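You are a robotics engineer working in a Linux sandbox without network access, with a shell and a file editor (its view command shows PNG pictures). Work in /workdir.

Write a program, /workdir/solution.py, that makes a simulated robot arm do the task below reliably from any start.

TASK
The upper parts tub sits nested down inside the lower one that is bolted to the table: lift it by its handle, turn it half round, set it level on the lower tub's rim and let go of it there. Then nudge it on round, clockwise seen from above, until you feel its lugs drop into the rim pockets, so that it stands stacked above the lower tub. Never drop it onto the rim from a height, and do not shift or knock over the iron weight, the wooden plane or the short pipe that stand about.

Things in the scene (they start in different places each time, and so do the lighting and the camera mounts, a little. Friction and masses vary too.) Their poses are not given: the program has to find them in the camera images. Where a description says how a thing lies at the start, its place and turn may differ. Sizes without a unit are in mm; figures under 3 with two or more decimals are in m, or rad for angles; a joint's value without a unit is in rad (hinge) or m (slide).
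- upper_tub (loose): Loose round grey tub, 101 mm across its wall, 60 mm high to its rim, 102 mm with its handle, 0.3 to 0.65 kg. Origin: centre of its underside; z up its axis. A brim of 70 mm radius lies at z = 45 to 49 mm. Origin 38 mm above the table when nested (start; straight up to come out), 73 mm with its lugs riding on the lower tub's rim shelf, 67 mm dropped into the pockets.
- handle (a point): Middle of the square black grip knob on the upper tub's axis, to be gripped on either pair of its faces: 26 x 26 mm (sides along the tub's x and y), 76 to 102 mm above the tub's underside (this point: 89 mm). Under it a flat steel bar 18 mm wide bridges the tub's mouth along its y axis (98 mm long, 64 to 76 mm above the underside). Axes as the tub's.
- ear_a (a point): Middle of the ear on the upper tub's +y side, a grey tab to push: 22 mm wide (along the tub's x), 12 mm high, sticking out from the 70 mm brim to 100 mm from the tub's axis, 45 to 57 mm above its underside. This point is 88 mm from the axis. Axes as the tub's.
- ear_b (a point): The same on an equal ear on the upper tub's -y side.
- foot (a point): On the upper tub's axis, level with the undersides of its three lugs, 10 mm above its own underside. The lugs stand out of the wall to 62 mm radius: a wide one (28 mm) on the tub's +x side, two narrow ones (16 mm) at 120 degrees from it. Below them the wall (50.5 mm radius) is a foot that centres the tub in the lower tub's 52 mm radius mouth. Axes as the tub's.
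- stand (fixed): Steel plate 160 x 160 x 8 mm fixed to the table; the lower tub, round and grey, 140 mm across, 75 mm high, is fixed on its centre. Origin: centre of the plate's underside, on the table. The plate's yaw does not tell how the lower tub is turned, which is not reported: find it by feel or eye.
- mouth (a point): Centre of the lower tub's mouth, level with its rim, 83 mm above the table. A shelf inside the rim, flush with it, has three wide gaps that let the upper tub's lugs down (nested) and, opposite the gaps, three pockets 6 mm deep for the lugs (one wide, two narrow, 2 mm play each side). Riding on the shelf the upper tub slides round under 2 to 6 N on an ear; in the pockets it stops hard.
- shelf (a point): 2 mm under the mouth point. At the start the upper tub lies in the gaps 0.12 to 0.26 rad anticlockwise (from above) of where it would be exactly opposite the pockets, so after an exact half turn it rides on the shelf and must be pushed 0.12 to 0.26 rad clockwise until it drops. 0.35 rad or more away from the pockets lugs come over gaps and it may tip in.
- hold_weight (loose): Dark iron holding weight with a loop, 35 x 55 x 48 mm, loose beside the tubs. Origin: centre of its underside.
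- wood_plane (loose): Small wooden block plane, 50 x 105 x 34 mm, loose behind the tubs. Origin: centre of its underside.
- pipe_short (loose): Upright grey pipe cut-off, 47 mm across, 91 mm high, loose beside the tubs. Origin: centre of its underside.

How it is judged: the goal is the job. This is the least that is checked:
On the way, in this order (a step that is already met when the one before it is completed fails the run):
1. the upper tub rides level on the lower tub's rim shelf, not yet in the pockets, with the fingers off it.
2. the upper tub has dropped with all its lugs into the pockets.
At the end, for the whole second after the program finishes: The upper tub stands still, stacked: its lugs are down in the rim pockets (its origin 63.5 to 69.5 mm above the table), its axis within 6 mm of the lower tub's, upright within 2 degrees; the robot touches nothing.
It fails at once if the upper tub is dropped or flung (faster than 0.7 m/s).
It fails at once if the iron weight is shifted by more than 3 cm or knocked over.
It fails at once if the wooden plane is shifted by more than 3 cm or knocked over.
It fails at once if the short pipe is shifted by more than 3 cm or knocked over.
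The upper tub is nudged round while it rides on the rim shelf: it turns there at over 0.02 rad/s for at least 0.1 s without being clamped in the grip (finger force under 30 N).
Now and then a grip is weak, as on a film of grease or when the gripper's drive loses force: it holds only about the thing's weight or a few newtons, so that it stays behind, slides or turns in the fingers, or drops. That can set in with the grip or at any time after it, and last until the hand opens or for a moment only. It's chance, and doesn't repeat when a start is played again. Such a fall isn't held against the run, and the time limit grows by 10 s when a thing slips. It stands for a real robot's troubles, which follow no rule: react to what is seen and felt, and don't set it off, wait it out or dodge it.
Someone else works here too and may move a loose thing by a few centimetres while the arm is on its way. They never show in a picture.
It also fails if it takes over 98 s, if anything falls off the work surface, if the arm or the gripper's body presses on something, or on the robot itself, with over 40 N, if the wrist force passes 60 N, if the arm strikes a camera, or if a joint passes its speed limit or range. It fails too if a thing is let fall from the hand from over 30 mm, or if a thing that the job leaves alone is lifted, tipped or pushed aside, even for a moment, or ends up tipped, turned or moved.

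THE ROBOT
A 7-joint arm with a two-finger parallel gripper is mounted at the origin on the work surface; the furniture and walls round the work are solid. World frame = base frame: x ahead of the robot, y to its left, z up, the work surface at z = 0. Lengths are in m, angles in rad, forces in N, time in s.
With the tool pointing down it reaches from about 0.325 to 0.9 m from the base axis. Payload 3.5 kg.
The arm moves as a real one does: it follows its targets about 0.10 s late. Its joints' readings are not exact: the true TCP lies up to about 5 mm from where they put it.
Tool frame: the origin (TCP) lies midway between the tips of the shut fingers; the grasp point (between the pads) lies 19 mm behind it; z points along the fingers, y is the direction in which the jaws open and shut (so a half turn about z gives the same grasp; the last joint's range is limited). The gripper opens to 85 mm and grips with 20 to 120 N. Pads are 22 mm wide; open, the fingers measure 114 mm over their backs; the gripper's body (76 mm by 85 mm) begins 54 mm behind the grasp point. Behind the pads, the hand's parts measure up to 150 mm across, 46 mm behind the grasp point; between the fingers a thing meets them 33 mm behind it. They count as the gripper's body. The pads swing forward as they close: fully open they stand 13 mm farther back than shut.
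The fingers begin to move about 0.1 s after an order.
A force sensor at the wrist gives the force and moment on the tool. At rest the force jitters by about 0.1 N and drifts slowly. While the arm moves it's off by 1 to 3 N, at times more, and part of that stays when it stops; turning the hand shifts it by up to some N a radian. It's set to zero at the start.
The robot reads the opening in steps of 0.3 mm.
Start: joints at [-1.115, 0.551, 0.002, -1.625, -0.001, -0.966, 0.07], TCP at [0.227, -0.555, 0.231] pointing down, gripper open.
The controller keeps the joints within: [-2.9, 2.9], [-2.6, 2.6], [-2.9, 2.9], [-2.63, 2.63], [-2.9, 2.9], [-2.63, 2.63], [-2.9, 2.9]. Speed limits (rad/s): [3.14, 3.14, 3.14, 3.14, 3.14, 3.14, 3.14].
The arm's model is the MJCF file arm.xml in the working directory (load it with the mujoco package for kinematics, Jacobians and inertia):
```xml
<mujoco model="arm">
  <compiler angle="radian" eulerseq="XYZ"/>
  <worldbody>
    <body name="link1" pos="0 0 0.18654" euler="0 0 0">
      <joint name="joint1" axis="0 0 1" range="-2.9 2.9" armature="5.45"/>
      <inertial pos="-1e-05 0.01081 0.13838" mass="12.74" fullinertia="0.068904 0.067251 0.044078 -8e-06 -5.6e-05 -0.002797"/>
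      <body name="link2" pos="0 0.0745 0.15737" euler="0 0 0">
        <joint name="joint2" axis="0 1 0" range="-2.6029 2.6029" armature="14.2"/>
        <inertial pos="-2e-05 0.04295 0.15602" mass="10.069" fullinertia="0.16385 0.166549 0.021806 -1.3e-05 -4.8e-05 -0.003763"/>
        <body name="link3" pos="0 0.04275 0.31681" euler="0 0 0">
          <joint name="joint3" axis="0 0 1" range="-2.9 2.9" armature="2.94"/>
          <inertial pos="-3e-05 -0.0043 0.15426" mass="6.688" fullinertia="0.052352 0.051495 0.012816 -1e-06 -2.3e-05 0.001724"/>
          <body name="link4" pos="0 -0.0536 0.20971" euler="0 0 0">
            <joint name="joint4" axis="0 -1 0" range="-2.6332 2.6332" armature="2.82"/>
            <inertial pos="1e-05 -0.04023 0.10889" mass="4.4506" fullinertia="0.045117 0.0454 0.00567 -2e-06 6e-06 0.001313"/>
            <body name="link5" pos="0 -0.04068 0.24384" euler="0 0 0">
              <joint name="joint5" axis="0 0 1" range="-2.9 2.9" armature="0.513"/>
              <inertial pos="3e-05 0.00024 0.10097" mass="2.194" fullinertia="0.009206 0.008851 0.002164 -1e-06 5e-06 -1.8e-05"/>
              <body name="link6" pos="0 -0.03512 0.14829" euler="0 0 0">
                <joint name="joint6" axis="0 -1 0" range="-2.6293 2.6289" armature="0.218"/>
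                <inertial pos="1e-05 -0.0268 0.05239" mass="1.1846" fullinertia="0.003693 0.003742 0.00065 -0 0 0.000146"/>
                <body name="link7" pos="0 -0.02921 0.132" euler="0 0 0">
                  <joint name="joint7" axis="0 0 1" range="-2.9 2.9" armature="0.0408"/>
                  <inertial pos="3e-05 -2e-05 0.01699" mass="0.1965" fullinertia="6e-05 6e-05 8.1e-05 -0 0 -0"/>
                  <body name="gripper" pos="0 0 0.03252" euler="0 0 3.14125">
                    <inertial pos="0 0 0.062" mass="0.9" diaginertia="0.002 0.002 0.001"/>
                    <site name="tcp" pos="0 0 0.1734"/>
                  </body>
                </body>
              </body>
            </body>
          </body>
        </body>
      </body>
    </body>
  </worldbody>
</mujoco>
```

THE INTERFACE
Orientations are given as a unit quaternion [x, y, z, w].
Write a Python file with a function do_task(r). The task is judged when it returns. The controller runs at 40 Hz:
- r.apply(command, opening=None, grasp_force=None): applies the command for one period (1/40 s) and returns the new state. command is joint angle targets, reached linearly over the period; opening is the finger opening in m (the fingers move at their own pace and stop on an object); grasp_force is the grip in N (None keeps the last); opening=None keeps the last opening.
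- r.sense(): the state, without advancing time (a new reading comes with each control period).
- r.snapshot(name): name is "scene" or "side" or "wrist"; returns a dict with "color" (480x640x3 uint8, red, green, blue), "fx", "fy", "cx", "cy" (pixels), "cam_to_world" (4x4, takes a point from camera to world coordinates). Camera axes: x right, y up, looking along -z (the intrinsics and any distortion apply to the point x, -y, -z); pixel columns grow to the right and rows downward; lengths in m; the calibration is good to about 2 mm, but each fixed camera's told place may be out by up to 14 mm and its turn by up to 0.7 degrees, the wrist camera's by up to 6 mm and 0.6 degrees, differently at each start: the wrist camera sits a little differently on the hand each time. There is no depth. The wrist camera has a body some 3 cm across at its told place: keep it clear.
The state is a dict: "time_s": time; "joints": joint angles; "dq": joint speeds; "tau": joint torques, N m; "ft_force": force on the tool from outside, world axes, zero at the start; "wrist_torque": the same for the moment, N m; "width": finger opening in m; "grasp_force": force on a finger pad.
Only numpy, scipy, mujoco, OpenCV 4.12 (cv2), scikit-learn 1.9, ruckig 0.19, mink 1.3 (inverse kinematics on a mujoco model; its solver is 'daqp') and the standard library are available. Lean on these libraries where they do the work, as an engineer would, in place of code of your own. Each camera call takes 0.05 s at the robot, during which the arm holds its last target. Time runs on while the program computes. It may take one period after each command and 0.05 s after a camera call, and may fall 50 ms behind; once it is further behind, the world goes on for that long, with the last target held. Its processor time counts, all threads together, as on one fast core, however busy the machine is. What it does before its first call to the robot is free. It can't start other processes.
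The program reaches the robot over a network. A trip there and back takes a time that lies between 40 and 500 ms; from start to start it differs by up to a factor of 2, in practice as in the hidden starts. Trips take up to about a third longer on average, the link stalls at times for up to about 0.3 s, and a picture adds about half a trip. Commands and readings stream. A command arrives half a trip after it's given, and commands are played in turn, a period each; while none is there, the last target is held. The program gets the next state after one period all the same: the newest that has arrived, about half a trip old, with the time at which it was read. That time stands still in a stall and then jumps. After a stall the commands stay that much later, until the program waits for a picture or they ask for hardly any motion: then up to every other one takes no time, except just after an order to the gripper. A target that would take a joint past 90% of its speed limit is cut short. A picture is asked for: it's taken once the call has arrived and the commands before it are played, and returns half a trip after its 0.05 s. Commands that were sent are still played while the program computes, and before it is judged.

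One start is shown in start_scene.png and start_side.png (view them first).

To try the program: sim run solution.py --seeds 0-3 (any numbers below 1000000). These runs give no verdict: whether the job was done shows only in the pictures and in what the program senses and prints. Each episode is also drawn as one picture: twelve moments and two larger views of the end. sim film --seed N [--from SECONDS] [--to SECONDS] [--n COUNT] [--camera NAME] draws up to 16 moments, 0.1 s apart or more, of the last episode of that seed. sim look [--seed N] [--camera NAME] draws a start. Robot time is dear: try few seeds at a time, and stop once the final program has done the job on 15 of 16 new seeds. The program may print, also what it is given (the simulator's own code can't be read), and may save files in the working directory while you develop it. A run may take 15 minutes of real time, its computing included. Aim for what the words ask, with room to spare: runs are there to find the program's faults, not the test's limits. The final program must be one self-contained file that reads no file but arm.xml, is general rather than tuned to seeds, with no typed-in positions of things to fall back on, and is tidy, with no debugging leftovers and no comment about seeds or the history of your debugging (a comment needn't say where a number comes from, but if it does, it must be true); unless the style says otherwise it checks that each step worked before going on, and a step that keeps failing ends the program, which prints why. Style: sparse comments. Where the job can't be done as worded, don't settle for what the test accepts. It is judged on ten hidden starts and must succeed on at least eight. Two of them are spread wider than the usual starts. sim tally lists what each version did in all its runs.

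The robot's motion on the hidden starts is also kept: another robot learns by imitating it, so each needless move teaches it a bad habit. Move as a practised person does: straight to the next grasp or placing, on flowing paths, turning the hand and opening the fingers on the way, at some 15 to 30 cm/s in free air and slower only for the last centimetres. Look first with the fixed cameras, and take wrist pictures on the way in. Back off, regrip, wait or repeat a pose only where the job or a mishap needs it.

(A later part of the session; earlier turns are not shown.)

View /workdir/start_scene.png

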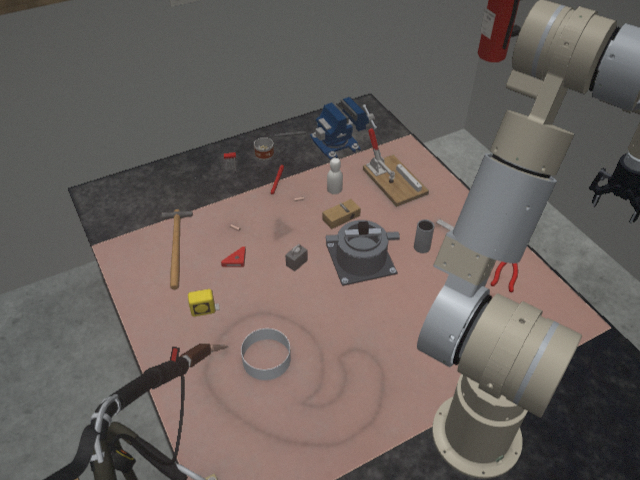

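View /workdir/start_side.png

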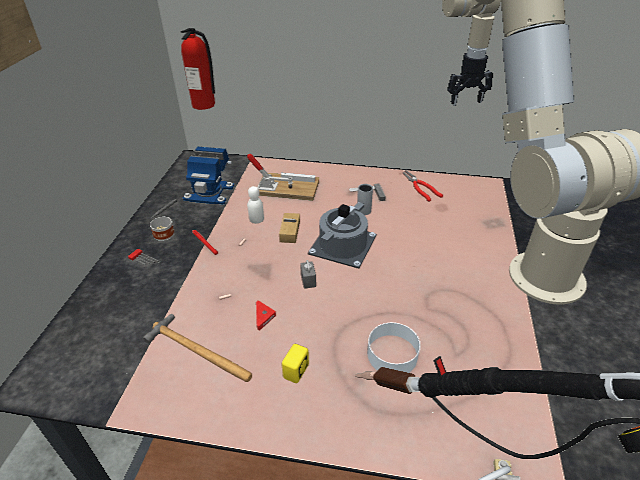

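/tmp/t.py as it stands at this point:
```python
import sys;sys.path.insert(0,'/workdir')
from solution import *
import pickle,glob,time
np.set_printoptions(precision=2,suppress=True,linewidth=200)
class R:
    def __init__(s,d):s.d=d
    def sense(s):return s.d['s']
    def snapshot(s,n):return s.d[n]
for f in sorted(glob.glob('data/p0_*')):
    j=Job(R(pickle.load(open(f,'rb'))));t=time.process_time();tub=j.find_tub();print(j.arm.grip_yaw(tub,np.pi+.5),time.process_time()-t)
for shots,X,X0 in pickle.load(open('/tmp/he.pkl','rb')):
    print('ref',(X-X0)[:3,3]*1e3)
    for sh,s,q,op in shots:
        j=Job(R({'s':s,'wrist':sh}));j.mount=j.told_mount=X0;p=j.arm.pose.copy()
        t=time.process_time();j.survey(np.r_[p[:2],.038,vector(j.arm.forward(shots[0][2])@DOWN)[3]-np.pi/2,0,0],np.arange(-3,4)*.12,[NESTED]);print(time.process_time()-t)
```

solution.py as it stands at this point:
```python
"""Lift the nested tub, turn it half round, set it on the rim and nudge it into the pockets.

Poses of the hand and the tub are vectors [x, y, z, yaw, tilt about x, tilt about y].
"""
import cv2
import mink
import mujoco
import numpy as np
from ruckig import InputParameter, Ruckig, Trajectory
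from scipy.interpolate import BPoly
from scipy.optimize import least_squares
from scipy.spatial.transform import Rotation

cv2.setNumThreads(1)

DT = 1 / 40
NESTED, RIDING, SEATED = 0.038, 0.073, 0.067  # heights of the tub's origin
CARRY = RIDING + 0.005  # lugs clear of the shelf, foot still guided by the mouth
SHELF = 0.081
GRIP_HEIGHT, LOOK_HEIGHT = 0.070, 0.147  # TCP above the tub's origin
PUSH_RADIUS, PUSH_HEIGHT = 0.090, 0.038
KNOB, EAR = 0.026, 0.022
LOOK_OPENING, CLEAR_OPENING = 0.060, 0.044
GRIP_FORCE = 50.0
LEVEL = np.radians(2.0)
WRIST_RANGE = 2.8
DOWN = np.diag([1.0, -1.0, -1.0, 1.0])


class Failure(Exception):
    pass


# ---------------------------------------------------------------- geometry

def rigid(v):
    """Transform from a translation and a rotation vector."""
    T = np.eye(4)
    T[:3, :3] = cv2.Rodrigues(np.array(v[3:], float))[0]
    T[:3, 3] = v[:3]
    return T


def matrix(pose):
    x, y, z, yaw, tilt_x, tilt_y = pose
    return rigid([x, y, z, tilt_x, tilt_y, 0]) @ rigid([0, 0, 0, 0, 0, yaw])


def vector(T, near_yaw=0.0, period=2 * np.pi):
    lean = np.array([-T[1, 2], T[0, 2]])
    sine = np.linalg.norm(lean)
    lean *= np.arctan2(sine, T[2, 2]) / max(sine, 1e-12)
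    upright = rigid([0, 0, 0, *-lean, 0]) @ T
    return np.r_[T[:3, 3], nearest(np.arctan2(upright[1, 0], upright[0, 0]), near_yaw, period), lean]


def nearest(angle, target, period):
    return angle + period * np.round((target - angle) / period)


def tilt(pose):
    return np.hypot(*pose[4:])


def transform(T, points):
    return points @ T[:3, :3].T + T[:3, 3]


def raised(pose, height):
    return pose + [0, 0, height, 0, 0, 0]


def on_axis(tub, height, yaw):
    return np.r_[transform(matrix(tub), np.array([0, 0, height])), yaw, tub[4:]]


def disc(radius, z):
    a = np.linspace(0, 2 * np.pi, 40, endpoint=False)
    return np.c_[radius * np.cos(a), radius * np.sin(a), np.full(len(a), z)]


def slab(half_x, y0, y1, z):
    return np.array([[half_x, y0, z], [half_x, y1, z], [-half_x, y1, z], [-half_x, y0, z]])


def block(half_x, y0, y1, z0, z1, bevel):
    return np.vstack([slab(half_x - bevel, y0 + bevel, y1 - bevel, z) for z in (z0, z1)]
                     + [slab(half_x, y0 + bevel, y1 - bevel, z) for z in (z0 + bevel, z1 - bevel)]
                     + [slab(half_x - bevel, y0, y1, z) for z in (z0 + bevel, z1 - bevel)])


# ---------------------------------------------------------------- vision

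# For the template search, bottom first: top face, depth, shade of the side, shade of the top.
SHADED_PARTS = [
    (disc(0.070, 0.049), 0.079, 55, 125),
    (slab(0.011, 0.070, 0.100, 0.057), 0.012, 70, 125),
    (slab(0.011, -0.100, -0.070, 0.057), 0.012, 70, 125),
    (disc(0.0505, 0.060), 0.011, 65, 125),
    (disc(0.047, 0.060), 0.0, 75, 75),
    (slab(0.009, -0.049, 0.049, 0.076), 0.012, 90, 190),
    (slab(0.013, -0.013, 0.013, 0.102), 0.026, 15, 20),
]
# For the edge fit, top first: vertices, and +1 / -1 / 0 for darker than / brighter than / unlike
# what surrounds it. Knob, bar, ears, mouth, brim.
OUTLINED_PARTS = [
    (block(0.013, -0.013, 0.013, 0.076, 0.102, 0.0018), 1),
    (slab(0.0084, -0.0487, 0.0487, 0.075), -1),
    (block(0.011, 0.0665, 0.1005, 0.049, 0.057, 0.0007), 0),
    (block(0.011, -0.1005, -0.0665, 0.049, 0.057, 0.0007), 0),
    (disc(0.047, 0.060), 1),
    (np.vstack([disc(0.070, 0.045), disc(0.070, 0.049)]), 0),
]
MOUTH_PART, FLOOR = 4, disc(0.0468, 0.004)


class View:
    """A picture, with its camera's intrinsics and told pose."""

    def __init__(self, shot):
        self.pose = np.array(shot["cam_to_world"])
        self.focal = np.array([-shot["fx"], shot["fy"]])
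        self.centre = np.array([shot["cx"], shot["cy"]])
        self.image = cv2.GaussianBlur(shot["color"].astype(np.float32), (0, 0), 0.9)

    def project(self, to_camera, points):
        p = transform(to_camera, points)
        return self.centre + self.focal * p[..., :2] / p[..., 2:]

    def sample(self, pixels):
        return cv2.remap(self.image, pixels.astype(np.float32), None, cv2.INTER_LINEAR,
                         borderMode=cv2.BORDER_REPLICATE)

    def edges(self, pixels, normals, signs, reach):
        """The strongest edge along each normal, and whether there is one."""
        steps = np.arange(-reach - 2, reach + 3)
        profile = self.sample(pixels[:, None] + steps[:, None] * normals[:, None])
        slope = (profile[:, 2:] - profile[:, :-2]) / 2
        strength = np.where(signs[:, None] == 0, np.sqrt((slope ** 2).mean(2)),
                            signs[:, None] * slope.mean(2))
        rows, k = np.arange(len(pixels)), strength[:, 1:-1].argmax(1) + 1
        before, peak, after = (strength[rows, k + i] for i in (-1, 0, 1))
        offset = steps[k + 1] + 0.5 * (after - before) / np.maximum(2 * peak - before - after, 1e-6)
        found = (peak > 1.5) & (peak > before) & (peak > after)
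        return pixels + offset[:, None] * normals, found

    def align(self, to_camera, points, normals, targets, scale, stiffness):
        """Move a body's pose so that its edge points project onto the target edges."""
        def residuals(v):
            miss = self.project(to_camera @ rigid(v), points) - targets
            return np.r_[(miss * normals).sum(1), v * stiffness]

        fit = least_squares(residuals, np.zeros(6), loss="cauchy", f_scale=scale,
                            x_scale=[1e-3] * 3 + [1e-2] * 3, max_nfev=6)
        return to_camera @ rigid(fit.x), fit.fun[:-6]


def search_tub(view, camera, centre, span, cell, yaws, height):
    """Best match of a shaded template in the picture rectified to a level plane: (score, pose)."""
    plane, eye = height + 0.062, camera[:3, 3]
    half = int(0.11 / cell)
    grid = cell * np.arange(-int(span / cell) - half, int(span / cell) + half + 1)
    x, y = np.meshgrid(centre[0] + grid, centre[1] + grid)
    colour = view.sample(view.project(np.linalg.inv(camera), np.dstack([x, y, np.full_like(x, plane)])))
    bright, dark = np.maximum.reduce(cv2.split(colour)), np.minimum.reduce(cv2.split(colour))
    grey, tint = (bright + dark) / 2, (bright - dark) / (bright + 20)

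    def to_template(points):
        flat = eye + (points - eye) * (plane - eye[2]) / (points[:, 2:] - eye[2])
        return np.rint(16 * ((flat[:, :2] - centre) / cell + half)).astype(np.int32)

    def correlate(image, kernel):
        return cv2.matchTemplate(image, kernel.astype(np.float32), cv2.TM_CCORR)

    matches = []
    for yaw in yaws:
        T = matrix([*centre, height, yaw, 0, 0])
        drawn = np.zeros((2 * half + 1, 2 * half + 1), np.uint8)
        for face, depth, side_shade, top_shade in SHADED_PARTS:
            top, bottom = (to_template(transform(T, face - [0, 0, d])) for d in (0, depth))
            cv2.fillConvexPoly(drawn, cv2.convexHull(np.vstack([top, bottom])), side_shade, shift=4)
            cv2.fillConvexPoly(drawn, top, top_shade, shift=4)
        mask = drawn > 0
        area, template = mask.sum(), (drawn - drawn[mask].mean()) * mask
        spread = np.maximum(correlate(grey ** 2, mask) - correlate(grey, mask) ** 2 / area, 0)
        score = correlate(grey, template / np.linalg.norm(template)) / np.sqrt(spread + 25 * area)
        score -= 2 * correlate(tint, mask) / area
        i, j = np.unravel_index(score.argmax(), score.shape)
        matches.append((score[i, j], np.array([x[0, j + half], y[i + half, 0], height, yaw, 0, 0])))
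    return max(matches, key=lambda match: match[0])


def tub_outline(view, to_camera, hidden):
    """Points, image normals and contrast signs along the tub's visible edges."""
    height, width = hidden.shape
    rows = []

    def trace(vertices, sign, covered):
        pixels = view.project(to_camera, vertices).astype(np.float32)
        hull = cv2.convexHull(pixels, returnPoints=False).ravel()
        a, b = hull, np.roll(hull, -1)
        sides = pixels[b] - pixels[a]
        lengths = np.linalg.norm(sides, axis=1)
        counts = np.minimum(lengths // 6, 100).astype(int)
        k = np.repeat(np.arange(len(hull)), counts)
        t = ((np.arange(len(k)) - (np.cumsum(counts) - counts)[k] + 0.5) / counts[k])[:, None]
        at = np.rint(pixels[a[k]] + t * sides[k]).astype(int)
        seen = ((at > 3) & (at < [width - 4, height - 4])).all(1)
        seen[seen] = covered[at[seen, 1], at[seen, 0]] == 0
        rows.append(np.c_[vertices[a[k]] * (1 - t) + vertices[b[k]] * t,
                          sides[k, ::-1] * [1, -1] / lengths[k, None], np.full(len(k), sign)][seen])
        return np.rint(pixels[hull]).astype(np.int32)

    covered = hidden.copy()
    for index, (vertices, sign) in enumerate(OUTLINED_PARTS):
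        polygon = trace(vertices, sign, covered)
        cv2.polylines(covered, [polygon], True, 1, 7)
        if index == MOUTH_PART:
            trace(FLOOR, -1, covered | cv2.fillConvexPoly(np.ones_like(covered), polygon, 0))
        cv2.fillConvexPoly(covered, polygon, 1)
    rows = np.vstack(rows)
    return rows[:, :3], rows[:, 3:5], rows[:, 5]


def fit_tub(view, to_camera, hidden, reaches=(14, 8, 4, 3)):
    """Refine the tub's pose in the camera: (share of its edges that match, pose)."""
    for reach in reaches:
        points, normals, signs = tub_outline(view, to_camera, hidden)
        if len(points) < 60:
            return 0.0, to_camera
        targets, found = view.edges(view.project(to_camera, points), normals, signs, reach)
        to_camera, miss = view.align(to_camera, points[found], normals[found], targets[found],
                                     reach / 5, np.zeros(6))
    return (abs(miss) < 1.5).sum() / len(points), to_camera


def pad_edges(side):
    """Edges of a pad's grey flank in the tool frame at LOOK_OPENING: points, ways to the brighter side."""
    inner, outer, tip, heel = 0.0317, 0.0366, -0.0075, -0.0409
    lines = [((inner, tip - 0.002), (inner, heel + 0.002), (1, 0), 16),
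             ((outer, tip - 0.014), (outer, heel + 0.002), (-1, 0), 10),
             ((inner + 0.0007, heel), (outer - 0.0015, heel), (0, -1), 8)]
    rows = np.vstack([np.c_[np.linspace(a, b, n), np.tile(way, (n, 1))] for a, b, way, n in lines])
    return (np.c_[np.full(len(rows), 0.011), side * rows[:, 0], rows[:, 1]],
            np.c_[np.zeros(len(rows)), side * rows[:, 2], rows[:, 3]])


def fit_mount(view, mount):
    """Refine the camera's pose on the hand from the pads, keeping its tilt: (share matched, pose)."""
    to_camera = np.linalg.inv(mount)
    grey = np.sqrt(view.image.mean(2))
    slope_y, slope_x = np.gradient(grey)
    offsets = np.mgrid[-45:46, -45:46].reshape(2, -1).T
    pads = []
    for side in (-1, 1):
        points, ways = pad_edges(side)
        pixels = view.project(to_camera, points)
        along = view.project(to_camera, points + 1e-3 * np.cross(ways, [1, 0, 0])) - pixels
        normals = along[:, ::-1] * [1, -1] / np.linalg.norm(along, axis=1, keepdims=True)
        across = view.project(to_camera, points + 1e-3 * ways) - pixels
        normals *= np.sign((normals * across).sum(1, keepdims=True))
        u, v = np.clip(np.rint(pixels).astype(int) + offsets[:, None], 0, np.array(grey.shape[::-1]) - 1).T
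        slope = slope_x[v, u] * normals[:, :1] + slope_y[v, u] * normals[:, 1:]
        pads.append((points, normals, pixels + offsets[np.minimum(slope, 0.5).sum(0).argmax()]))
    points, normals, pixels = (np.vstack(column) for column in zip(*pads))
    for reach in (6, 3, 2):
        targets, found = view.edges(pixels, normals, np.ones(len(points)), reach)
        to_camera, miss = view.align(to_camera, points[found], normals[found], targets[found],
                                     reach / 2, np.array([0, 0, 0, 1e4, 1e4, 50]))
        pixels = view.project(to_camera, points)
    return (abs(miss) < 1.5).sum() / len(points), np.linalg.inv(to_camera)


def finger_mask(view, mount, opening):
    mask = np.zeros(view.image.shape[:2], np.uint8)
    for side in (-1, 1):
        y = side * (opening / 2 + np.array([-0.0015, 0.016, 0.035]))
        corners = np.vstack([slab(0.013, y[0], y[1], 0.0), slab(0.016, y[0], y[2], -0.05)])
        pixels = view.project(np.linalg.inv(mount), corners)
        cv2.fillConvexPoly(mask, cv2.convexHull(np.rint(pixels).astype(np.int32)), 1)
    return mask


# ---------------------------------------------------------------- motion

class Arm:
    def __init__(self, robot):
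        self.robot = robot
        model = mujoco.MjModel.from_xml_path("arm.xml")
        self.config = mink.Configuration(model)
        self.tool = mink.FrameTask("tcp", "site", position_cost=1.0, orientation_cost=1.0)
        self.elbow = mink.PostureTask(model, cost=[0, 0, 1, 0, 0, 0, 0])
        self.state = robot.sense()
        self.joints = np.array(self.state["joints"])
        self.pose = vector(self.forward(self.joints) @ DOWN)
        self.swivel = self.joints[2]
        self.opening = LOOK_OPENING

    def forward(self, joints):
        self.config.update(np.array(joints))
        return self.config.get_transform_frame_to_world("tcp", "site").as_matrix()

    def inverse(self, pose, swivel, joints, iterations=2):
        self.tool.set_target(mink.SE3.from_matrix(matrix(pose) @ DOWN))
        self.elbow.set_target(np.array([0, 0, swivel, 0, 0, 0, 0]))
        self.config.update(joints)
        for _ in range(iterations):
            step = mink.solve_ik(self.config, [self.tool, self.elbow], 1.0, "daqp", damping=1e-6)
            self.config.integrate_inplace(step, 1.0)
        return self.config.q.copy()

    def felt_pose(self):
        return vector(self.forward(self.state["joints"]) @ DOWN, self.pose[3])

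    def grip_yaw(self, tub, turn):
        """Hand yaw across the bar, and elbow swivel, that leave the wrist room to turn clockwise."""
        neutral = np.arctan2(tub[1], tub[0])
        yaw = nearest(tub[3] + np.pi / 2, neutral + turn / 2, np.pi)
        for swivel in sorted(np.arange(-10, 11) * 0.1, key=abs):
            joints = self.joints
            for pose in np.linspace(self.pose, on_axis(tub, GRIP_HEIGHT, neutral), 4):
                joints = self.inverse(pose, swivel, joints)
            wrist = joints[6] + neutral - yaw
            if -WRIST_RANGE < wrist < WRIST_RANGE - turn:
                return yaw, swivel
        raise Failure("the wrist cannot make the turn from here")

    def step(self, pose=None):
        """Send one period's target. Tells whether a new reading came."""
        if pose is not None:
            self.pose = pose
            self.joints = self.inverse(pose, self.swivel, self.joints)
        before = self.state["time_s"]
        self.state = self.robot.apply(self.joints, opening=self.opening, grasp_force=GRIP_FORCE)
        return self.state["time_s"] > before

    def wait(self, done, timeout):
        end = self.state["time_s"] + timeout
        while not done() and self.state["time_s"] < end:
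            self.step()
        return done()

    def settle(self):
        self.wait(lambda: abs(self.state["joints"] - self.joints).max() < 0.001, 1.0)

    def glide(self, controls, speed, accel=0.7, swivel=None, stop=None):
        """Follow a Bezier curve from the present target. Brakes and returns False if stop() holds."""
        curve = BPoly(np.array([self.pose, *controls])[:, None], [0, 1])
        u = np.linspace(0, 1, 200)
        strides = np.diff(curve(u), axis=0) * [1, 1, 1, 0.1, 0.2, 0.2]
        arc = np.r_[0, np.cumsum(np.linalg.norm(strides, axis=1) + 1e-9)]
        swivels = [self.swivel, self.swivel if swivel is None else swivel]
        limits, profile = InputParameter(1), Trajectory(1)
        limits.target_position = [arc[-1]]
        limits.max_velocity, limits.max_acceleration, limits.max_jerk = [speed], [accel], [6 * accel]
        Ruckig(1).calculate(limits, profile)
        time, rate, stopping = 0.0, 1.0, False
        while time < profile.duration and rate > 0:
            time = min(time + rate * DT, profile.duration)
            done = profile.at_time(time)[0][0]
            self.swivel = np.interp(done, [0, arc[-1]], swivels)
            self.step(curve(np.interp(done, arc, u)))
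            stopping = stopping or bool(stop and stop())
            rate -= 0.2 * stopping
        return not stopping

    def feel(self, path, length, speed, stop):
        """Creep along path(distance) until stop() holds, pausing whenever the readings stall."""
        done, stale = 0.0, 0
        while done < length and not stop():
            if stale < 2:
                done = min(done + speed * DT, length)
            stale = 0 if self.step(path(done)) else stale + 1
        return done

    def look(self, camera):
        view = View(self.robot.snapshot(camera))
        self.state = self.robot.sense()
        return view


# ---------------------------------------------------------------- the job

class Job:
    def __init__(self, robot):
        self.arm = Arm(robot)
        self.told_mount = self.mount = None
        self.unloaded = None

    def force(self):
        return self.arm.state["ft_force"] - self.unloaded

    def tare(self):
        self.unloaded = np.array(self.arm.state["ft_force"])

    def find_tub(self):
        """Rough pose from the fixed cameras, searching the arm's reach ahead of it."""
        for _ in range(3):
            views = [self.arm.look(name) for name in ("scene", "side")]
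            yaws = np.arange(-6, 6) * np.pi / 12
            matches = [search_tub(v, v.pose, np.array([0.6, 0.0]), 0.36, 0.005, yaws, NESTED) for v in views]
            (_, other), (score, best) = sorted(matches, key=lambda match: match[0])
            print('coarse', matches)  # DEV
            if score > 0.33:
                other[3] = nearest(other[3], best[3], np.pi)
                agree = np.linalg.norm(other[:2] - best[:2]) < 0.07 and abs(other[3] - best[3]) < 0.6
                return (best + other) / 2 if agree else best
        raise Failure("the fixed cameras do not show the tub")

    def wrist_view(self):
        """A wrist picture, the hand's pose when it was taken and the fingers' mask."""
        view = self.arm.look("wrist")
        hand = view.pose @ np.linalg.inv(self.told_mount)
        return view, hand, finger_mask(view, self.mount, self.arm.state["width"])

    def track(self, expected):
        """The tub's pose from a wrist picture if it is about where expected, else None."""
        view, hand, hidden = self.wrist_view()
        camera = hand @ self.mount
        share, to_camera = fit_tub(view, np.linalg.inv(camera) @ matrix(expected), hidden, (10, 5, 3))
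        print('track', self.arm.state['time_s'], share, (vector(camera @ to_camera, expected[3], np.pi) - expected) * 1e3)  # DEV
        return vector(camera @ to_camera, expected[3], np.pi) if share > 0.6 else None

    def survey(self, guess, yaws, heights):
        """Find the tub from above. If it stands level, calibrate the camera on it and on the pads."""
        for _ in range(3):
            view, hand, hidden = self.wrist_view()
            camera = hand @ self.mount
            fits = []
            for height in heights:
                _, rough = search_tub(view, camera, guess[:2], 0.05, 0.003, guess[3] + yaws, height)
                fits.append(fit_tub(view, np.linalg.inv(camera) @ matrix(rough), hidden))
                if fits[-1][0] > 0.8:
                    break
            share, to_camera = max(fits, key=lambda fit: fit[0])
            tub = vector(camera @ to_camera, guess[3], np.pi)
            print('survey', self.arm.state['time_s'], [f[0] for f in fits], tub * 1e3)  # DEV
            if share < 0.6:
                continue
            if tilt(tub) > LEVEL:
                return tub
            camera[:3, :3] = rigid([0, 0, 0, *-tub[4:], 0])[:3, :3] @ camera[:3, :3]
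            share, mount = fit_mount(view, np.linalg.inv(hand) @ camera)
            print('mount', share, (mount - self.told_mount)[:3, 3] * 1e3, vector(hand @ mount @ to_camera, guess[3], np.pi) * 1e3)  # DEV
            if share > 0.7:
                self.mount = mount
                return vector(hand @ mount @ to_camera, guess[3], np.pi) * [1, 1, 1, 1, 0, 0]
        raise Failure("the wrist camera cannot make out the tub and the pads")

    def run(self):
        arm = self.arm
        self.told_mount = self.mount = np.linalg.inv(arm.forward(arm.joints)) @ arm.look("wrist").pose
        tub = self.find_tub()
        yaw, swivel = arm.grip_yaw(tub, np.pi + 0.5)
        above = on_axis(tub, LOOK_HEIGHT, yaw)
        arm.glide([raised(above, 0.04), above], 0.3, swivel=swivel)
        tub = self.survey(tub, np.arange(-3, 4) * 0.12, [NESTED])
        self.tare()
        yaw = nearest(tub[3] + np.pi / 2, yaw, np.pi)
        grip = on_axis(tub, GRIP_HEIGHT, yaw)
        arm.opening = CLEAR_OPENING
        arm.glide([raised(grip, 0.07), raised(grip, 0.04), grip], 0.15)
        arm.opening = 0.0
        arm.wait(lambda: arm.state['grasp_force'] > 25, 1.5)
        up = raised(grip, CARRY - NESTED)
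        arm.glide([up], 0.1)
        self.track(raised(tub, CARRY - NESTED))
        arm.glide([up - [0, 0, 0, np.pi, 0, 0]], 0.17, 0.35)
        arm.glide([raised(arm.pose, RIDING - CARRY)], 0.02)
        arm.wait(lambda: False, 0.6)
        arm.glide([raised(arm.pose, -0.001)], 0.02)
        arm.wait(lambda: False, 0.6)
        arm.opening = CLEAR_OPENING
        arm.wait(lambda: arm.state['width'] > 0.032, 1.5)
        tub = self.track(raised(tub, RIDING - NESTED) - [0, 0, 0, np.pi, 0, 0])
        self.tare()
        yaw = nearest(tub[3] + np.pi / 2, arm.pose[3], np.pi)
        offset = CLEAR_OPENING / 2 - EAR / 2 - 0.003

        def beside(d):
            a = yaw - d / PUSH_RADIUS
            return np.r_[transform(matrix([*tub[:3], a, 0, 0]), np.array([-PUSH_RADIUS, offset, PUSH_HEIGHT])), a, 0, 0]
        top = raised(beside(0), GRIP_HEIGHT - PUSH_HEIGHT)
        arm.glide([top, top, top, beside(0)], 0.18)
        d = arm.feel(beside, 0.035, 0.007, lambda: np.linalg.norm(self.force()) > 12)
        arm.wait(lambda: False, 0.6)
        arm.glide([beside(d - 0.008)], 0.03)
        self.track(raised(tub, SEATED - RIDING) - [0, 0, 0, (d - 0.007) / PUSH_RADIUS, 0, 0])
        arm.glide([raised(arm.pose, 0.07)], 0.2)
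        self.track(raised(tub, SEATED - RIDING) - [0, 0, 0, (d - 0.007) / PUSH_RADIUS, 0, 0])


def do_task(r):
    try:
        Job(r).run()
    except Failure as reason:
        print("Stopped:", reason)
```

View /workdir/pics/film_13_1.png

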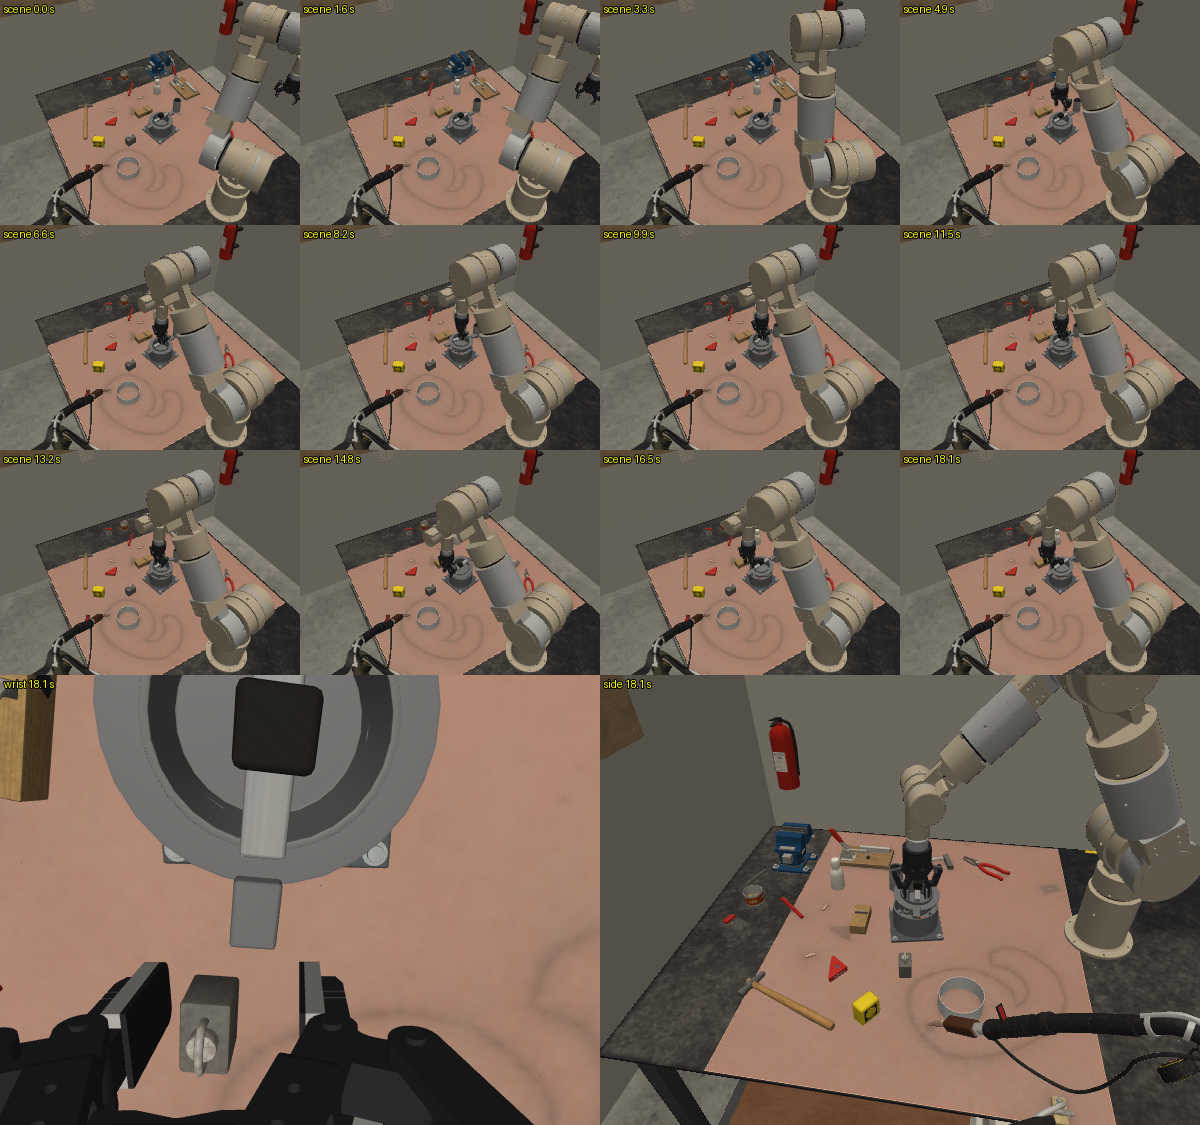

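```bash
cd /workdir; python - <<'E'
s=open('solution.py').read()
a=s.index('    def step(self, pose=None):');
s=s[:a]+'''    def step(self, pose=None):
        """Send one period's target. Tells whether a new reading came."""
        if pose is not None:
            self.pose = pose
            self.joints = self.inverse(pose, self.swivel, self.joints)
        before = self.state["time_s"]
        self.state = self.robot.apply(self.joints, opening=self.opening, grasp_force=GRIP_FORCE)
        fresh = self.state["time_s"] > before
        if fresh:
            self.forces.append(self.state["ft_force"])
        return fresh

    def look(self, camera):
        view = View(self.robot.snapshot(camera))
        self.state = self.robot.sense()
        self.forces.clear()
        self.forces.append(self.state["ft_force"])
        return view

    def tare(self):
        self.unloaded = np.mean(self.forces, axis=0)

    def force(self):
        return np.mean(self.forces, axis=0) - self.unloaded

    def wait(self, done, timeout):
        end = self.state["time_s"] + timeout
        while not done() and self.state["time_s"] < end:
            self.step()
        return done()

    def caught_up(self):
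        return abs(self.state["joints"] - self.joints).max() < 0.002

    def glide(self, controls, speed, accel=0.6, swivel=None, stop=None):
        """Follow a Bezier curve from the present target. Brakes and returns False if stop() holds."""
        curve = BPoly(np.array([self.pose, *controls])[:, None], [0, 1])
        length = np.linalg.norm(np.diff(curve(np.linspace(0, 1, 50)) * METRES, axis=0), axis=1).sum()
        if length < 1e-4:
            return True
        limits, profile = InputParameter(1), Trajectory(1)
        limits.target_position, limits.max_velocity = [1.0], [speed / length]
        limits.max_acceleration, limits.max_jerk = [accel / length], [5 * accel / length]
        Ruckig(1).calculate(limits, profile)
        times, tick = np.linspace(0, profile.duration, 100, retstep=True)
        progress = np.array([profile.at_time(t)[0][0] for t in times])
        path = curve(progress) * METRES
        peak_speed, peak_accel = (np.linalg.norm(np.diff(path, n, axis=0), axis=1).max() / tick ** n
                                  for n in (1, 2))
        pace = min(speed / peak_speed, np.sqrt(1.5 * accel / peak_accel))
        swivels = [self.swivel, self.swivel if swivel is None else swivel]
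        time, throttle, stopping = 0.0, 1.0, False
        while time < profile.duration and throttle > 0:
            time = min(time + throttle * pace * DT, profile.duration)
            u = profile.at_time(time)[0][0]
            self.swivel = np.interp(u, [0, 1], swivels)
            self.step(curve(u))
            stopping = stopping or bool(stop and stop())
            throttle -= 0.25 * stopping
        return not stopping

    def feel(self, path, length, speed, stop):
        """Creep along path(distance) until stop() holds, pausing whenever the readings stall."""
        done, stale = 0.0, 0
        while done < length and not stop():
            if stale < 3:
                done = min(done + speed * DT, length)
            stale = 0 if self.step(path(done)) else stale + 1
        return done


# ---------------------------------------------------------------- the job

class Job:
    def __init__(self, robot):
        self.arm = Arm(robot)
        self.told_mount = np.linalg.inv(self.arm.forward(self.arm.joints)) @ self.arm.look("wrist").pose
        self.mount = self.told_mount
        self.start = None

    def height(self, tub):
        return tub[2] - self.start[2] + NESTED

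    def overshoot(self, tub):
        """How far the tub has turned clockwise beyond the half turn."""
        return self.start[3] - np.pi - tub[3]

    def stands(self, tub, height):
        return (tub is not None and tilt(tub) < LEVEL and abs(self.height(tub) - height) < 0.0025
                and -0.06 < self.overshoot(tub) < MOST_NUDGE)

    def find_tub(self):
        """Rough pose from the fixed cameras, searching the arm's reach ahead of it."""
        for _ in range(3):
            views = [self.arm.look(name) for name in ("scene", "side")]
            yaws = np.arange(-6, 6) * np.pi / 12
            matches = [search_tub(v, v.pose, np.array([0.6, 0.0]), 0.36, 0.005, yaws, NESTED) for v in views]
            (_, other), (score, best) = sorted(matches, key=lambda match: match[0])
            print('coarse', [(round(float(a), 2), b[[0, 1, 3]]) for a, b in matches])  # DEV
            if score > 0.33:
                other[3] = nearest(other[3], best[3], np.pi)
                agree = np.linalg.norm(other[:2] - best[:2]) < 0.07 and abs(other[3] - best[3]) < 0.6
                return (best + other) / 2 if agree else best
        raise Failure("the fixed cameras do not show the tub")

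    def wrist_view(self):
        """A wrist picture, the hand's pose when it was taken and the fingers' mask."""
        view = self.arm.look("wrist")
        hand = view.pose @ np.linalg.inv(self.told_mount)
        return view, hand, finger_mask(view, self.mount, self.arm.state["width"])

    def calibrate(self, rough):
        """Locate the nested tub. It stands level, which gives the camera's tilt; the pads give its place."""
        for _ in range(3):
            view, hand, hidden = self.wrist_view()
            camera = hand @ self.mount
            _, guess = search_tub(view, camera, rough[:2], 0.05, 0.003, rough[3] + np.arange(-3, 4) * 0.12, NESTED)
            tub_share, to_camera = fit_tub(view, np.linalg.inv(camera) @ matrix(guess), hidden, (14, 8, 4, 3))
            tub = vector(camera @ to_camera)
            camera[:3, :3] = rigid([0, 0, 0, *-tub[4:], 0])[:3, :3] @ camera[:3, :3]
            pad_share, mount = fit_mount(view, np.linalg.inv(hand) @ camera)
            print('mount', self.arm.state['time_s'], round(tub_share, 2), pad_share, (mount - self.told_mount)[:3, 3] * 1e3, vector(hand @ mount @ to_camera, guess[3], np.pi) * 1e3)  # DEV
            if tub_share > GOOD_FIT and pad_share > GOOD_FIT and tilt(tub) < LEVEL:
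                self.mount = mount
                return levelled(vector(hand @ mount @ to_camera, rough[3]))
        raise Failure("the wrist camera cannot make out the tub and the pads")

    def track(self, expected):
        """The tub's pose from a wrist picture if it is about where expected, else None."""
        view, hand, hidden = self.wrist_view()
        camera = hand @ self.mount
        share, to_camera = fit_tub(view, np.linalg.inv(camera) @ matrix(expected), hidden, (14, 6, 3))
        print('track', self.arm.state['time_s'], round(share, 2), (vector(camera @ to_camera, expected[3], np.pi) - expected) * 1e3, self.arm.force())  # DEV
        return vector(camera @ to_camera, expected[3]) if share > GOOD_FIT else None

    def survey(self, last_yaw):
        """After a mishap, rise clear and find the tub however it lies."""
        arm = self.arm
        arm.opening = LOOK_OPENING
        above = np.r_[self.start[:2], self.start[2] + LOOK_HEIGHT + 0.03, arm.pose[3], 0, 0]
        clear = np.r_[arm.pose[:2], above[2:]]
        arm.glide([clear, clear, above], 0.15)
        for _ in range(3):
            view, hand, hidden = self.wrist_view()
            camera = hand @ self.mount
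            heights = self.start[2] - NESTED + np.array([NESTED, 0.053, SEATED])
            _, guess = max((search_tub(view, camera, self.start[:2], 0.02, 0.003, np.arange(20) * np.pi / 20, z)
                            for z in heights), key=lambda match: match[0])
            fits = []
            for lean in [(0, 0), (0.15, 0), (-0.15, 0), (0, 0.15), (0, -0.15)]:
                T = matrix([*guess[:2], guess[2] + 0.06, guess[3], *lean]) @ rigid([0, 0, -0.06, 0, 0, 0])
                fits.append(fit_tub(view, np.linalg.inv(camera) @ T, hidden, (24, 14, 8, 4, 3)))
                if fits[-1][0] > 0.85:
                    break
            share, to_camera = max(fits, key=lambda fit: fit[0])
            print('survey', arm.state['time_s'], np.array([f[0] for f in fits]), (vector(camera @ to_camera, last_yaw, np.pi) - self.start) * 1e3)  # DEV
            if share > GOOD_FIT:
                tub = vector(camera @ to_camera)
                # From above the tub looks the same after a half turn, but it cannot nest there.
                if self.height(tub) < NESTED + 0.01:
                    last_yaw = max(last_yaw, self.start[3] - 1.2)
                tub[3] = nearest(tub[3], last_yaw, np.pi)
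                return tub
        raise Failure("lost sight of the tub")

    def grasp(self, tub):
        arm = self.arm
        arm.tare()
        yaw, swivel = arm.grip_yaw(tub, MOST_NUDGE - self.overshoot(tub), arm.pose[3])
        if abs(yaw - arm.pose[3]) > 0.4 or abs(swivel - arm.swivel) > 0.15:
            arm.glide([on_axis(tub, arm.pose[2] - tub[2], yaw)], 0.15, swivel=swivel)
        arm.opening = CLEAR_OPENING
        arm.glide([on_axis(tub, GRIP_HEIGHT + h, yaw) for h in (0.06, 0.03, 0)], 0.16, 0.5, swivel=swivel)
        arm.opening = 0.0
        arm.wait(lambda: arm.state["width"] < KNOB + 0.001, 1.5)
        arm.wait(lambda: arm.state["grasp_force"] > GRIP_FORCE / 2, 0.2)
        return abs(arm.state["width"] - KNOB) < 0.003

    def lift_and_turn(self, tub):
        """Bring the gripped tub half round above the shelf. Returns its pose, and whether it got there."""
        arm = self.arm
        centre = on_axis(tub, SHELF - self.height(tub), 0)[:2]
        held = np.linalg.inv(matrix(arm.pose)) @ matrix(tub)
        lead, sag = arm.pose[3] - tub[3], 0.0

        def carrying(yaw):
            return np.r_[centre, self.start[2] - NESTED + CARRY + GRIP_HEIGHT + sag, yaw + lead, 0, 0]

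        def in_hand():
            return raised(vector(matrix(arm.felt_pose()) @ held, arm.pose[3] - lead), -sag)

        def snagged():
            return np.linalg.norm(arm.force()) > 22 or abs(arm.state["wrist_torque"][2]) > 0.6

        if self.height(tub) < NESTED + 0.01:
            gap = nearest(self.start[3], tub[3] + 0.1, 2 * np.pi / 3)
            top = carrying(np.clip(tub[3], gap - 0.2, gap))
            low = np.r_[top[:2], arm.pose[2] + 0.008, top[3:]]
            arm.glide([low, low, top] if abs(top[3] - arm.pose[3]) > 0.03 else [top], 0.1, 0.4, stop=snagged)
        else:
            arm.glide([carrying(tub[3])], 0.015, stop=snagged)
        for _ in range(4):
            yaw = arm.pose[3] - lead
            expected = raised(vector(matrix(arm.pose) @ held, yaw), -sag)
            seen = self.track(expected)
            weight = -arm.force()[2]
            if seen is None or tilt(seen) > LEVEL or abs(seen[3] - yaw) > 0.05 or snagged():
                break
            if CARRY - self.height(seen) > 0.002:
                sag += expected[2] - seen[2]
                if sag > 0.012 or weight < LIGHT:
                    break
                arm.glide([carrying(yaw)], 0.03, stop=snagged)
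                continue
            tub = seen
            if arm.glide([carrying(self.start[3] - np.pi)], 0.17, 0.35,
                         stop=lambda: snagged() or -arm.force()[2] < 0.3 * weight):
                return raised(vector(matrix(arm.pose) @ held, arm.pose[3] - lead), -sag), True
            tub = in_hand()
        return tub, False

    def lower(self, depth):
        """Lower the hand by up to depth until the tub's weight is off it."""
        arm, top = self.arm, self.arm.pose

        def supported():
            return arm.force()[2] > -LIGHT / 2

        arm.feel(lambda d: raised(top, -d), depth, 0.009, supported)
        return arm.wait(supported, 0.7)

    def release(self):
        arm = self.arm
        arm.opening = CLEAR_OPENING
        for _ in range(10):
            arm.step()

    def place_on_rim(self, tub):
        """Returns where the tub is afterwards, with the fingers off it."""
        arm = self.arm
        tub, arrived = self.lift_and_turn(tub) if self.grasp(tub) else (tub, False)
        if arrived and (self.lower(CARRY - RIDING) or self.lower(0.004)):
            self.release()
            seen = self.track(raised(tub, RIDING - CARRY))
            if self.stands(seen, RIDING) and arm.wait(lambda: arm.state["width"] > CLEAR_OPENING - 0.005, 1.0):
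                return seen
        else:
            self.lower(arm.pose[2] - self.start[2] - GRIP_HEIGHT)
            self.release()
        print("The tub did not come to rest on the shelf as planned; looking again.")
        return self.survey(tub[3])

    def nudge(self, tub):
        """Straddle the ear that the camera looks along and push it round with one pad."""
        arm = self.arm
        arm.tare()
        yaw, swivel = arm.grip_yaw(tub, MOST_NUDGE - self.overshoot(tub), arm.pose[3])
        if abs(yaw - arm.pose[3]) > 0.4:
            arm.glide([np.r_[tub[:2], max(arm.pose[2], tub[2] + 0.125), yaw, 0, 0]], 0.15, swivel=swivel)
        play = (CLEAR_OPENING - EAR) / 2

        def at_ear(pushed, back=0.0, height=PUSH_HEIGHT):
            turned = matrix([*tub[:3], yaw - pushed / PUSH_RADIUS, 0, 0])
            return vector(turned @ rigid([-PUSH_RADIUS, back - play, height, 0, 0, 0]) , yaw)

        arm.opening = CLEAR_OPENING
        over = at_ear(0, play, GRIP_HEIGHT)
        arm.glide([over, over, at_ear(0, play), at_ear(0, 0.003)], 0.2, 0.5)

        def stopped():
            return np.linalg.norm(arm.force()[:2]) > HARD_STOP

        length = PUSH_RADIUS * (MOST_NUDGE - self.overshoot(tub)) + 0.008
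        arm.feel(lambda d: at_ear(d - 0.003), length, 0.008, stopped)
        felt = arm.felt_pose()
        pushed = (yaw - felt[3]) * PUSH_RADIUS - 0.003
        free = at_ear(pushed, play)
        arm.glide([free, free, raised(free, 0.06)], 0.16, 0.5)
        expected = np.r_[tub[:2], self.start[2] - NESTED + SEATED, tub[3] - pushed / PUSH_RADIUS, 0, 0]
        seen = self.track(expected)
        return self.survey(expected[3]) if seen is None else seen

    def run(self):
        arm = self.arm
        rough = self.find_tub()
        yaw, swivel = arm.grip_yaw(rough, np.pi + MOST_NUDGE)
        above = on_axis(rough, LOOK_HEIGHT, yaw)
        arm.glide([raised(above, 0.04), above], 0.3, swivel=swivel)
        tub = self.start = self.calibrate(rough)
        for _ in range(6):
            if not self.stands(tub, RIDING):
                tub = self.place_on_rim(levelled(tub) if tilt(tub) < LEVEL else tub)
            if self.stands(tub, RIDING):
                tub = self.nudge(tub)
                if self.stands(tub, SEATED):
                    print("The tub is stacked.")
                    return
                print("The lugs are not all in the pockets yet.")
                if not self.stands(tub, RIDING):
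                    tub = self.survey(tub[3])
            if arm.state["time_s"] > 80:
                break
        raise Failure("the tub would not stack after repeated tries")


def do_task(r):
    try:
        Job(r).run()
    except Failure as reason:
        print("Stopped:", reason)
'''
s=s.replace("back - play, height, 0, 0, 0]) , yaw)","play - back, height, 0, 0, 0]), yaw)")
s=s.replace('import cv2\n','from collections import deque\n\nimport cv2\n')
s=s.replace('GRIP_FORCE = 50.0\n','''GRIP_FORCE = 40.0
LIGHT = 2.0  # less than the lightest tub weighs
HARD_STOP = 8.0
MOST_NUDGE = 0.33
GOOD_FIT = 0.7
''').replace('DOWN = ','METRES = np.array([1, 1, 1, 0.1, 0.2, 0.2])  # path length per unit of each pose coordinate\nDOWN = ',1)
s=s.replace('def on_axis','def levelled(pose):\n    return np.r_[pose[:4], 0, 0]\n\n\ndef on_axis')
s=s.replace('reaches=(14, 8, 4, 3)','reaches')
s=s.replace('''        self.opening = LOOK_OPENING

    def forward''','''        self.opening = LOOK_OPENING
        self.forces = deque([self.state["ft_force"]], maxlen=3)
        self.unloaded = np.zeros(3)

    def forward''')
a=s.index('    def grip_yaw');b=s.index('    def step(')
s=s[:a]+'''    def grip_yaw(self, tub, turn, preferred=None):
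        """Hand yaw across the bar, and elbow swivel, that leave the wrist room to turn clockwise."""
        neutral = np.arctan2(tub[1], tub[0])
        centred = neutral + turn / 2
        yaws = [nearest(tub[3] + np.pi / 2, yaw, np.pi) for yaw in (preferred, centred) if yaw is not None]
        for swivel in sorted(np.arange(-10, 11) * 0.1, key=lambda s: abs(s - self.swivel)):
            joints = np.r_[self.joints[:6], 0]
            for pose in np.linspace(vector(self.forward(joints) @ DOWN), on_axis(tub, GRIP_HEIGHT, neutral), 3):
                joints = self.inverse(pose, swivel, joints, 1)
            for yaw in yaws:
                if -WRIST_RANGE < joints[6] + neutral - yaw < WRIST_RANGE - turn:
                    return yaw, swivel
        raise Failure("the wrist cannot make the turn from here")

'''+s[b:]
open('solution.py','w').write(s)
E
cat > /tmp/t.py <<'E'
import sys;sys.path.insert(0,'/workdir')
from solution import *
import pickle,glob,time
np.set_printoptions(precision=2,suppress=True,linewidth=200)
d=pickle.load(open(glob.glob('data/p0_0*')[0],'rb'))
class R:
    def sense(s):return d['s']
    def apply(s,q,**k): s.q.append(q);return d['s']
for x,y in[(.42,0),(.55,.15),(.7,-.15)]:
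  for yaw in np.arange(-1.6,1.6,.2):
    r=R();r.q=[];a=Arm(r);tub=np.array([x,y,.038,yaw,0,0])
    try:
        yw,sw=a.grip_yaw(tub,np.pi+MOST_NUDGE);above=on_axis(tub,LOOK_HEIGHT,yw);a.glide([raised(above,.04),above],.3,swivel=sw)
        Q=np.array(r.q);print(x,round(yaw,1),round(yw,2),round(sw,1),a.joints,len(Q)/40,abs(np.diff(Q,axis=0)).max().round(3)*40,abs(a.forward(a.joints)-matrix(above)@DOWN).max().round(4))
    except Failure as e: print(x,yaw,e)
E
export OMP_NUM_THREADS=1; python /tmp/t.py
```

```text
0.42 -1.6 3.11 0.3 [-0.14  0.29  0.3  -2.24 -0.15 -0.63 -2.85] 5.425 1.36 0.0
0.42 -1.4 0.17 -0.6 [ 0.51  0.59 -0.6  -1.96  0.48 -0.74 -0.54] 4.55 0.72 0.0
0.42 -1.2 0.37 -0.4 [ 0.39  0.49 -0.4  -2.02  0.29 -0.69 -0.56] 4.6 0.64 0.0
0.42 -1.0 0.57 -0.2 [ 0.25  0.41 -0.2  -2.08  0.13 -0.66 -0.61] 4.625 0.6 0.0
0.42 -0.8 0.77 0.0 [ 0.1   0.36 -0.   -2.14  0.   -0.64 -0.67] 4.675 0.56 0.0
0.42 -0.6 0.97 0.0 [ 0.1   0.36 -0.   -2.14  0.   -0.64 -0.87] 4.725 0.56 0.0
0.42 -0.4 1.17 0.0 [ 0.1   0.36  0.   -2.14  0.   -0.64 -1.07] 4.775 0.64 0.0
0.42 -0.2 1.37 0.0 [ 0.1   0.36 -0.   -2.14  0.   -0.64 -1.27] 4.825 0.72 0.0
0.42 -0.0 1.57 0.0 [ 0.1   0.36  0.   -2.14  0.   -0.64 -1.47] 4.875 0.8400000000000001 0.0
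0.42 0.2 1.77 0.0 [ 0.1   0.36  0.   -2.14  0.   -0.64 -1.67] 4.925 0.9199999999999999 0.0
0.42 0.4 1.97 0.0 [ 0.1   0.36  0.   -2.14  0.   -0.64 -1.87] 5.0 1.0 0.0
0.42 0.6 2.17 0.0 [ 0.1   0.36 -0.   -2.14  0.   -0.64 -2.07] 5.075 1.04 0.0
0.42 0.8 2.37 0.0 [ 0.1   0.36  0.   -2.14  0.   -0.64 -2.27] 5.125 1.12 0.0
0.42 1.0 2.57 0.0 [ 0.1   0.36  0.   -2.14  0.   -0.64 -2.47] 5.2 1.2 0.0
0.42 1.2 2.77 0.0 [ 0.1   0.36 -0.   -2.14  0.   -0.64 -2.67] 5.275 1.28 0.0
0.42 1.4 2.97 0.1 [ 0.02  0.33  0.1  -2.18 -0.05 -0.64 -2.81] 5.35 1.32 0.0
0.55 -1.6 3.11 0.0 [ 0.34  0.56  0.   -1.76  0.   -0.82 -2.77] 6.5 1.0 0.0
0.55 -1.4 3.31 0.1 [ 0.27  0.54  0.1  -1.79 -0.07 -0.82 -2.9 ] 6.55 1.04 0.0019
0.55 -1.2 3.51 0.2 [ 0.27  0.52  0.21 -1.87 -0.2  -0.76 -2.9 ] 6.625 1.08 0.0305
0.55 -1.0 0.57 -0.6 [ 0.68  0.79 -0.6  -1.56  0.52 -0.95 -0.66] 5.875 0.68 0.0
0.55 -0.8 0.77 -0.4 [ 0.58  0.7  -0.4  -1.62  0.33 -0.89 -0.71] 5.9 0.64 0.0
0.55 -0.6 0.97 -0.2 [ 0.47  0.62 -0.2  -1.69  0.16 -0.85 -0.77] 5.925 0.6 0.0
0.55 -0.4 1.17 -0.1 [ 0.41  0.59 -0.1  -1.72  0.08 -0.83 -0.9 ] 5.975 0.6 0.0
0.55 -0.2 1.37 0.0 [ 0.34  0.56 -0.   -1.76  0.   -0.82 -1.03] 6.0 0.56 0.0
0.55 -0.0 1.57 0.0 [ 0.34  0.56 -0.   -1.76  0.   -0.82 -1.23] 6.05 0.56 0.0
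0.55 0.2 1.77 0.0 [ 0.34  0.56 -0.   -1.76  0.   -0.82 -1.43] 6.1 0.56 0.0
0.55 0.4 1.97 0.0 [ 0.34  0.56 -0.   -1.76  0.   -0.82 -1.63] 6.15 0.64 0.0
0.55 0.6 2.17 0.0 [ 0.34  0.56 -0.   -1.76  0.   -0.82 -1.83] 6.2 0.72 0.0
0.55 0.8 2.37 0.0 [ 0.34  0.56 -0.   -1.76  0.   -0.82 -2.03] 6.275 0.76 0.0
0.55 1.0 2.57 0.0 [ 0.34  0.56 -0.   -1.76  0.   -0.82 -2.23] 6.325 0.8400000000000001 0.0
0.55 1.2 2.77 0.0 [ 0.34  0.56 -0.   -1.76  0.   -0.82 -2.43] 6.375 0.8799999999999999 0.0
0.55 1.4 2.97 0.0 [ 0.34  0.56  0.   -1.76  0.   -0.82 -2.63] 6.45 0.96 0.0
0.7 -1.6 -0.03 -0.9 [ 0.15  1.14 -0.9  -1.04  0.83 -1.29 -0.6 ] 4.775 0.68 0.0
0.7 -1.4 0.17 -0.6 [ 0.09  1.   -0.6  -1.11  0.54 -1.18 -0.66] 4.8 0.64 0.0
0.7 -1.2 0.37 -0.3 [-0.01  0.88 -0.3  -1.19  0.26 -1.1  -0.7 ] 4.825 0.56 0.0
0.7 -1.0 0.57 -0.1 [-0.1   0.82 -0.1  -1.26  0.08 -1.07 -0.78] 4.85 0.52 0.0
0.7 -0.8 0.77 0.0 [-0.15  0.79 -0.   -1.3   0.   -1.06 -0.92] 4.9 0.52 0.0
0.7 -0.6 0.97 0.0 [-0.15  0.79 -0.   -1.3   0.   -1.06 -1.12] 4.925 0.48 0.0
0.7 -0.4 1.17 0.0 [-0.15  0.79 -0.   -1.3   0.   -1.06 -1.32] 4.975 0.56 0.0
0.7 -0.2 1.37 0.0 [-0.15  0.79 -0.   -1.3   0.   -1.06 -1.52] 5.025 0.64 0.0
0.7 -0.0 1.57 0.0 [-0.15  0.79  0.   -1.3   0.   -1.06 -1.72] 5.1 0.72 0.0
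0.7 0.2 1.77 0.0 [-0.15  0.79 -0.   -1.3   0.   -1.06 -1.92] 5.15 0.8 0.0
0.7 0.4 1.97 0.0 [-0.15  0.79 -0.   -1.3   0.   -1.06 -2.12] 5.2 0.8799999999999999 0.0
0.7 0.6 2.17 0.0 [-0.15  0.79 -0.   -1.3   0.   -1.06 -2.32] 5.275 0.96 0.0
0.7 0.8 2.37 0.0 [-0.15  0.79 -0.   -1.3   0.   -1.06 -2.52] 5.325 1.04 0.0
0.7 1.0 2.57 0.0 [-0.15  0.79 -0.   -1.3   0.   -1.06 -2.72] 5.4 1.08 0.0
0.7 1.2 2.77 0.1 [-0.21  0.76  0.1  -1.33 -0.08 -1.05 -2.87] 5.475 1.1600000000000001 0.0
0.7 1.4 2.97 0.4 [-0.39  0.71  0.4  -1.44 -0.3  -1.05 -2.89] 5.55 1.1600000000000001 0.0
```

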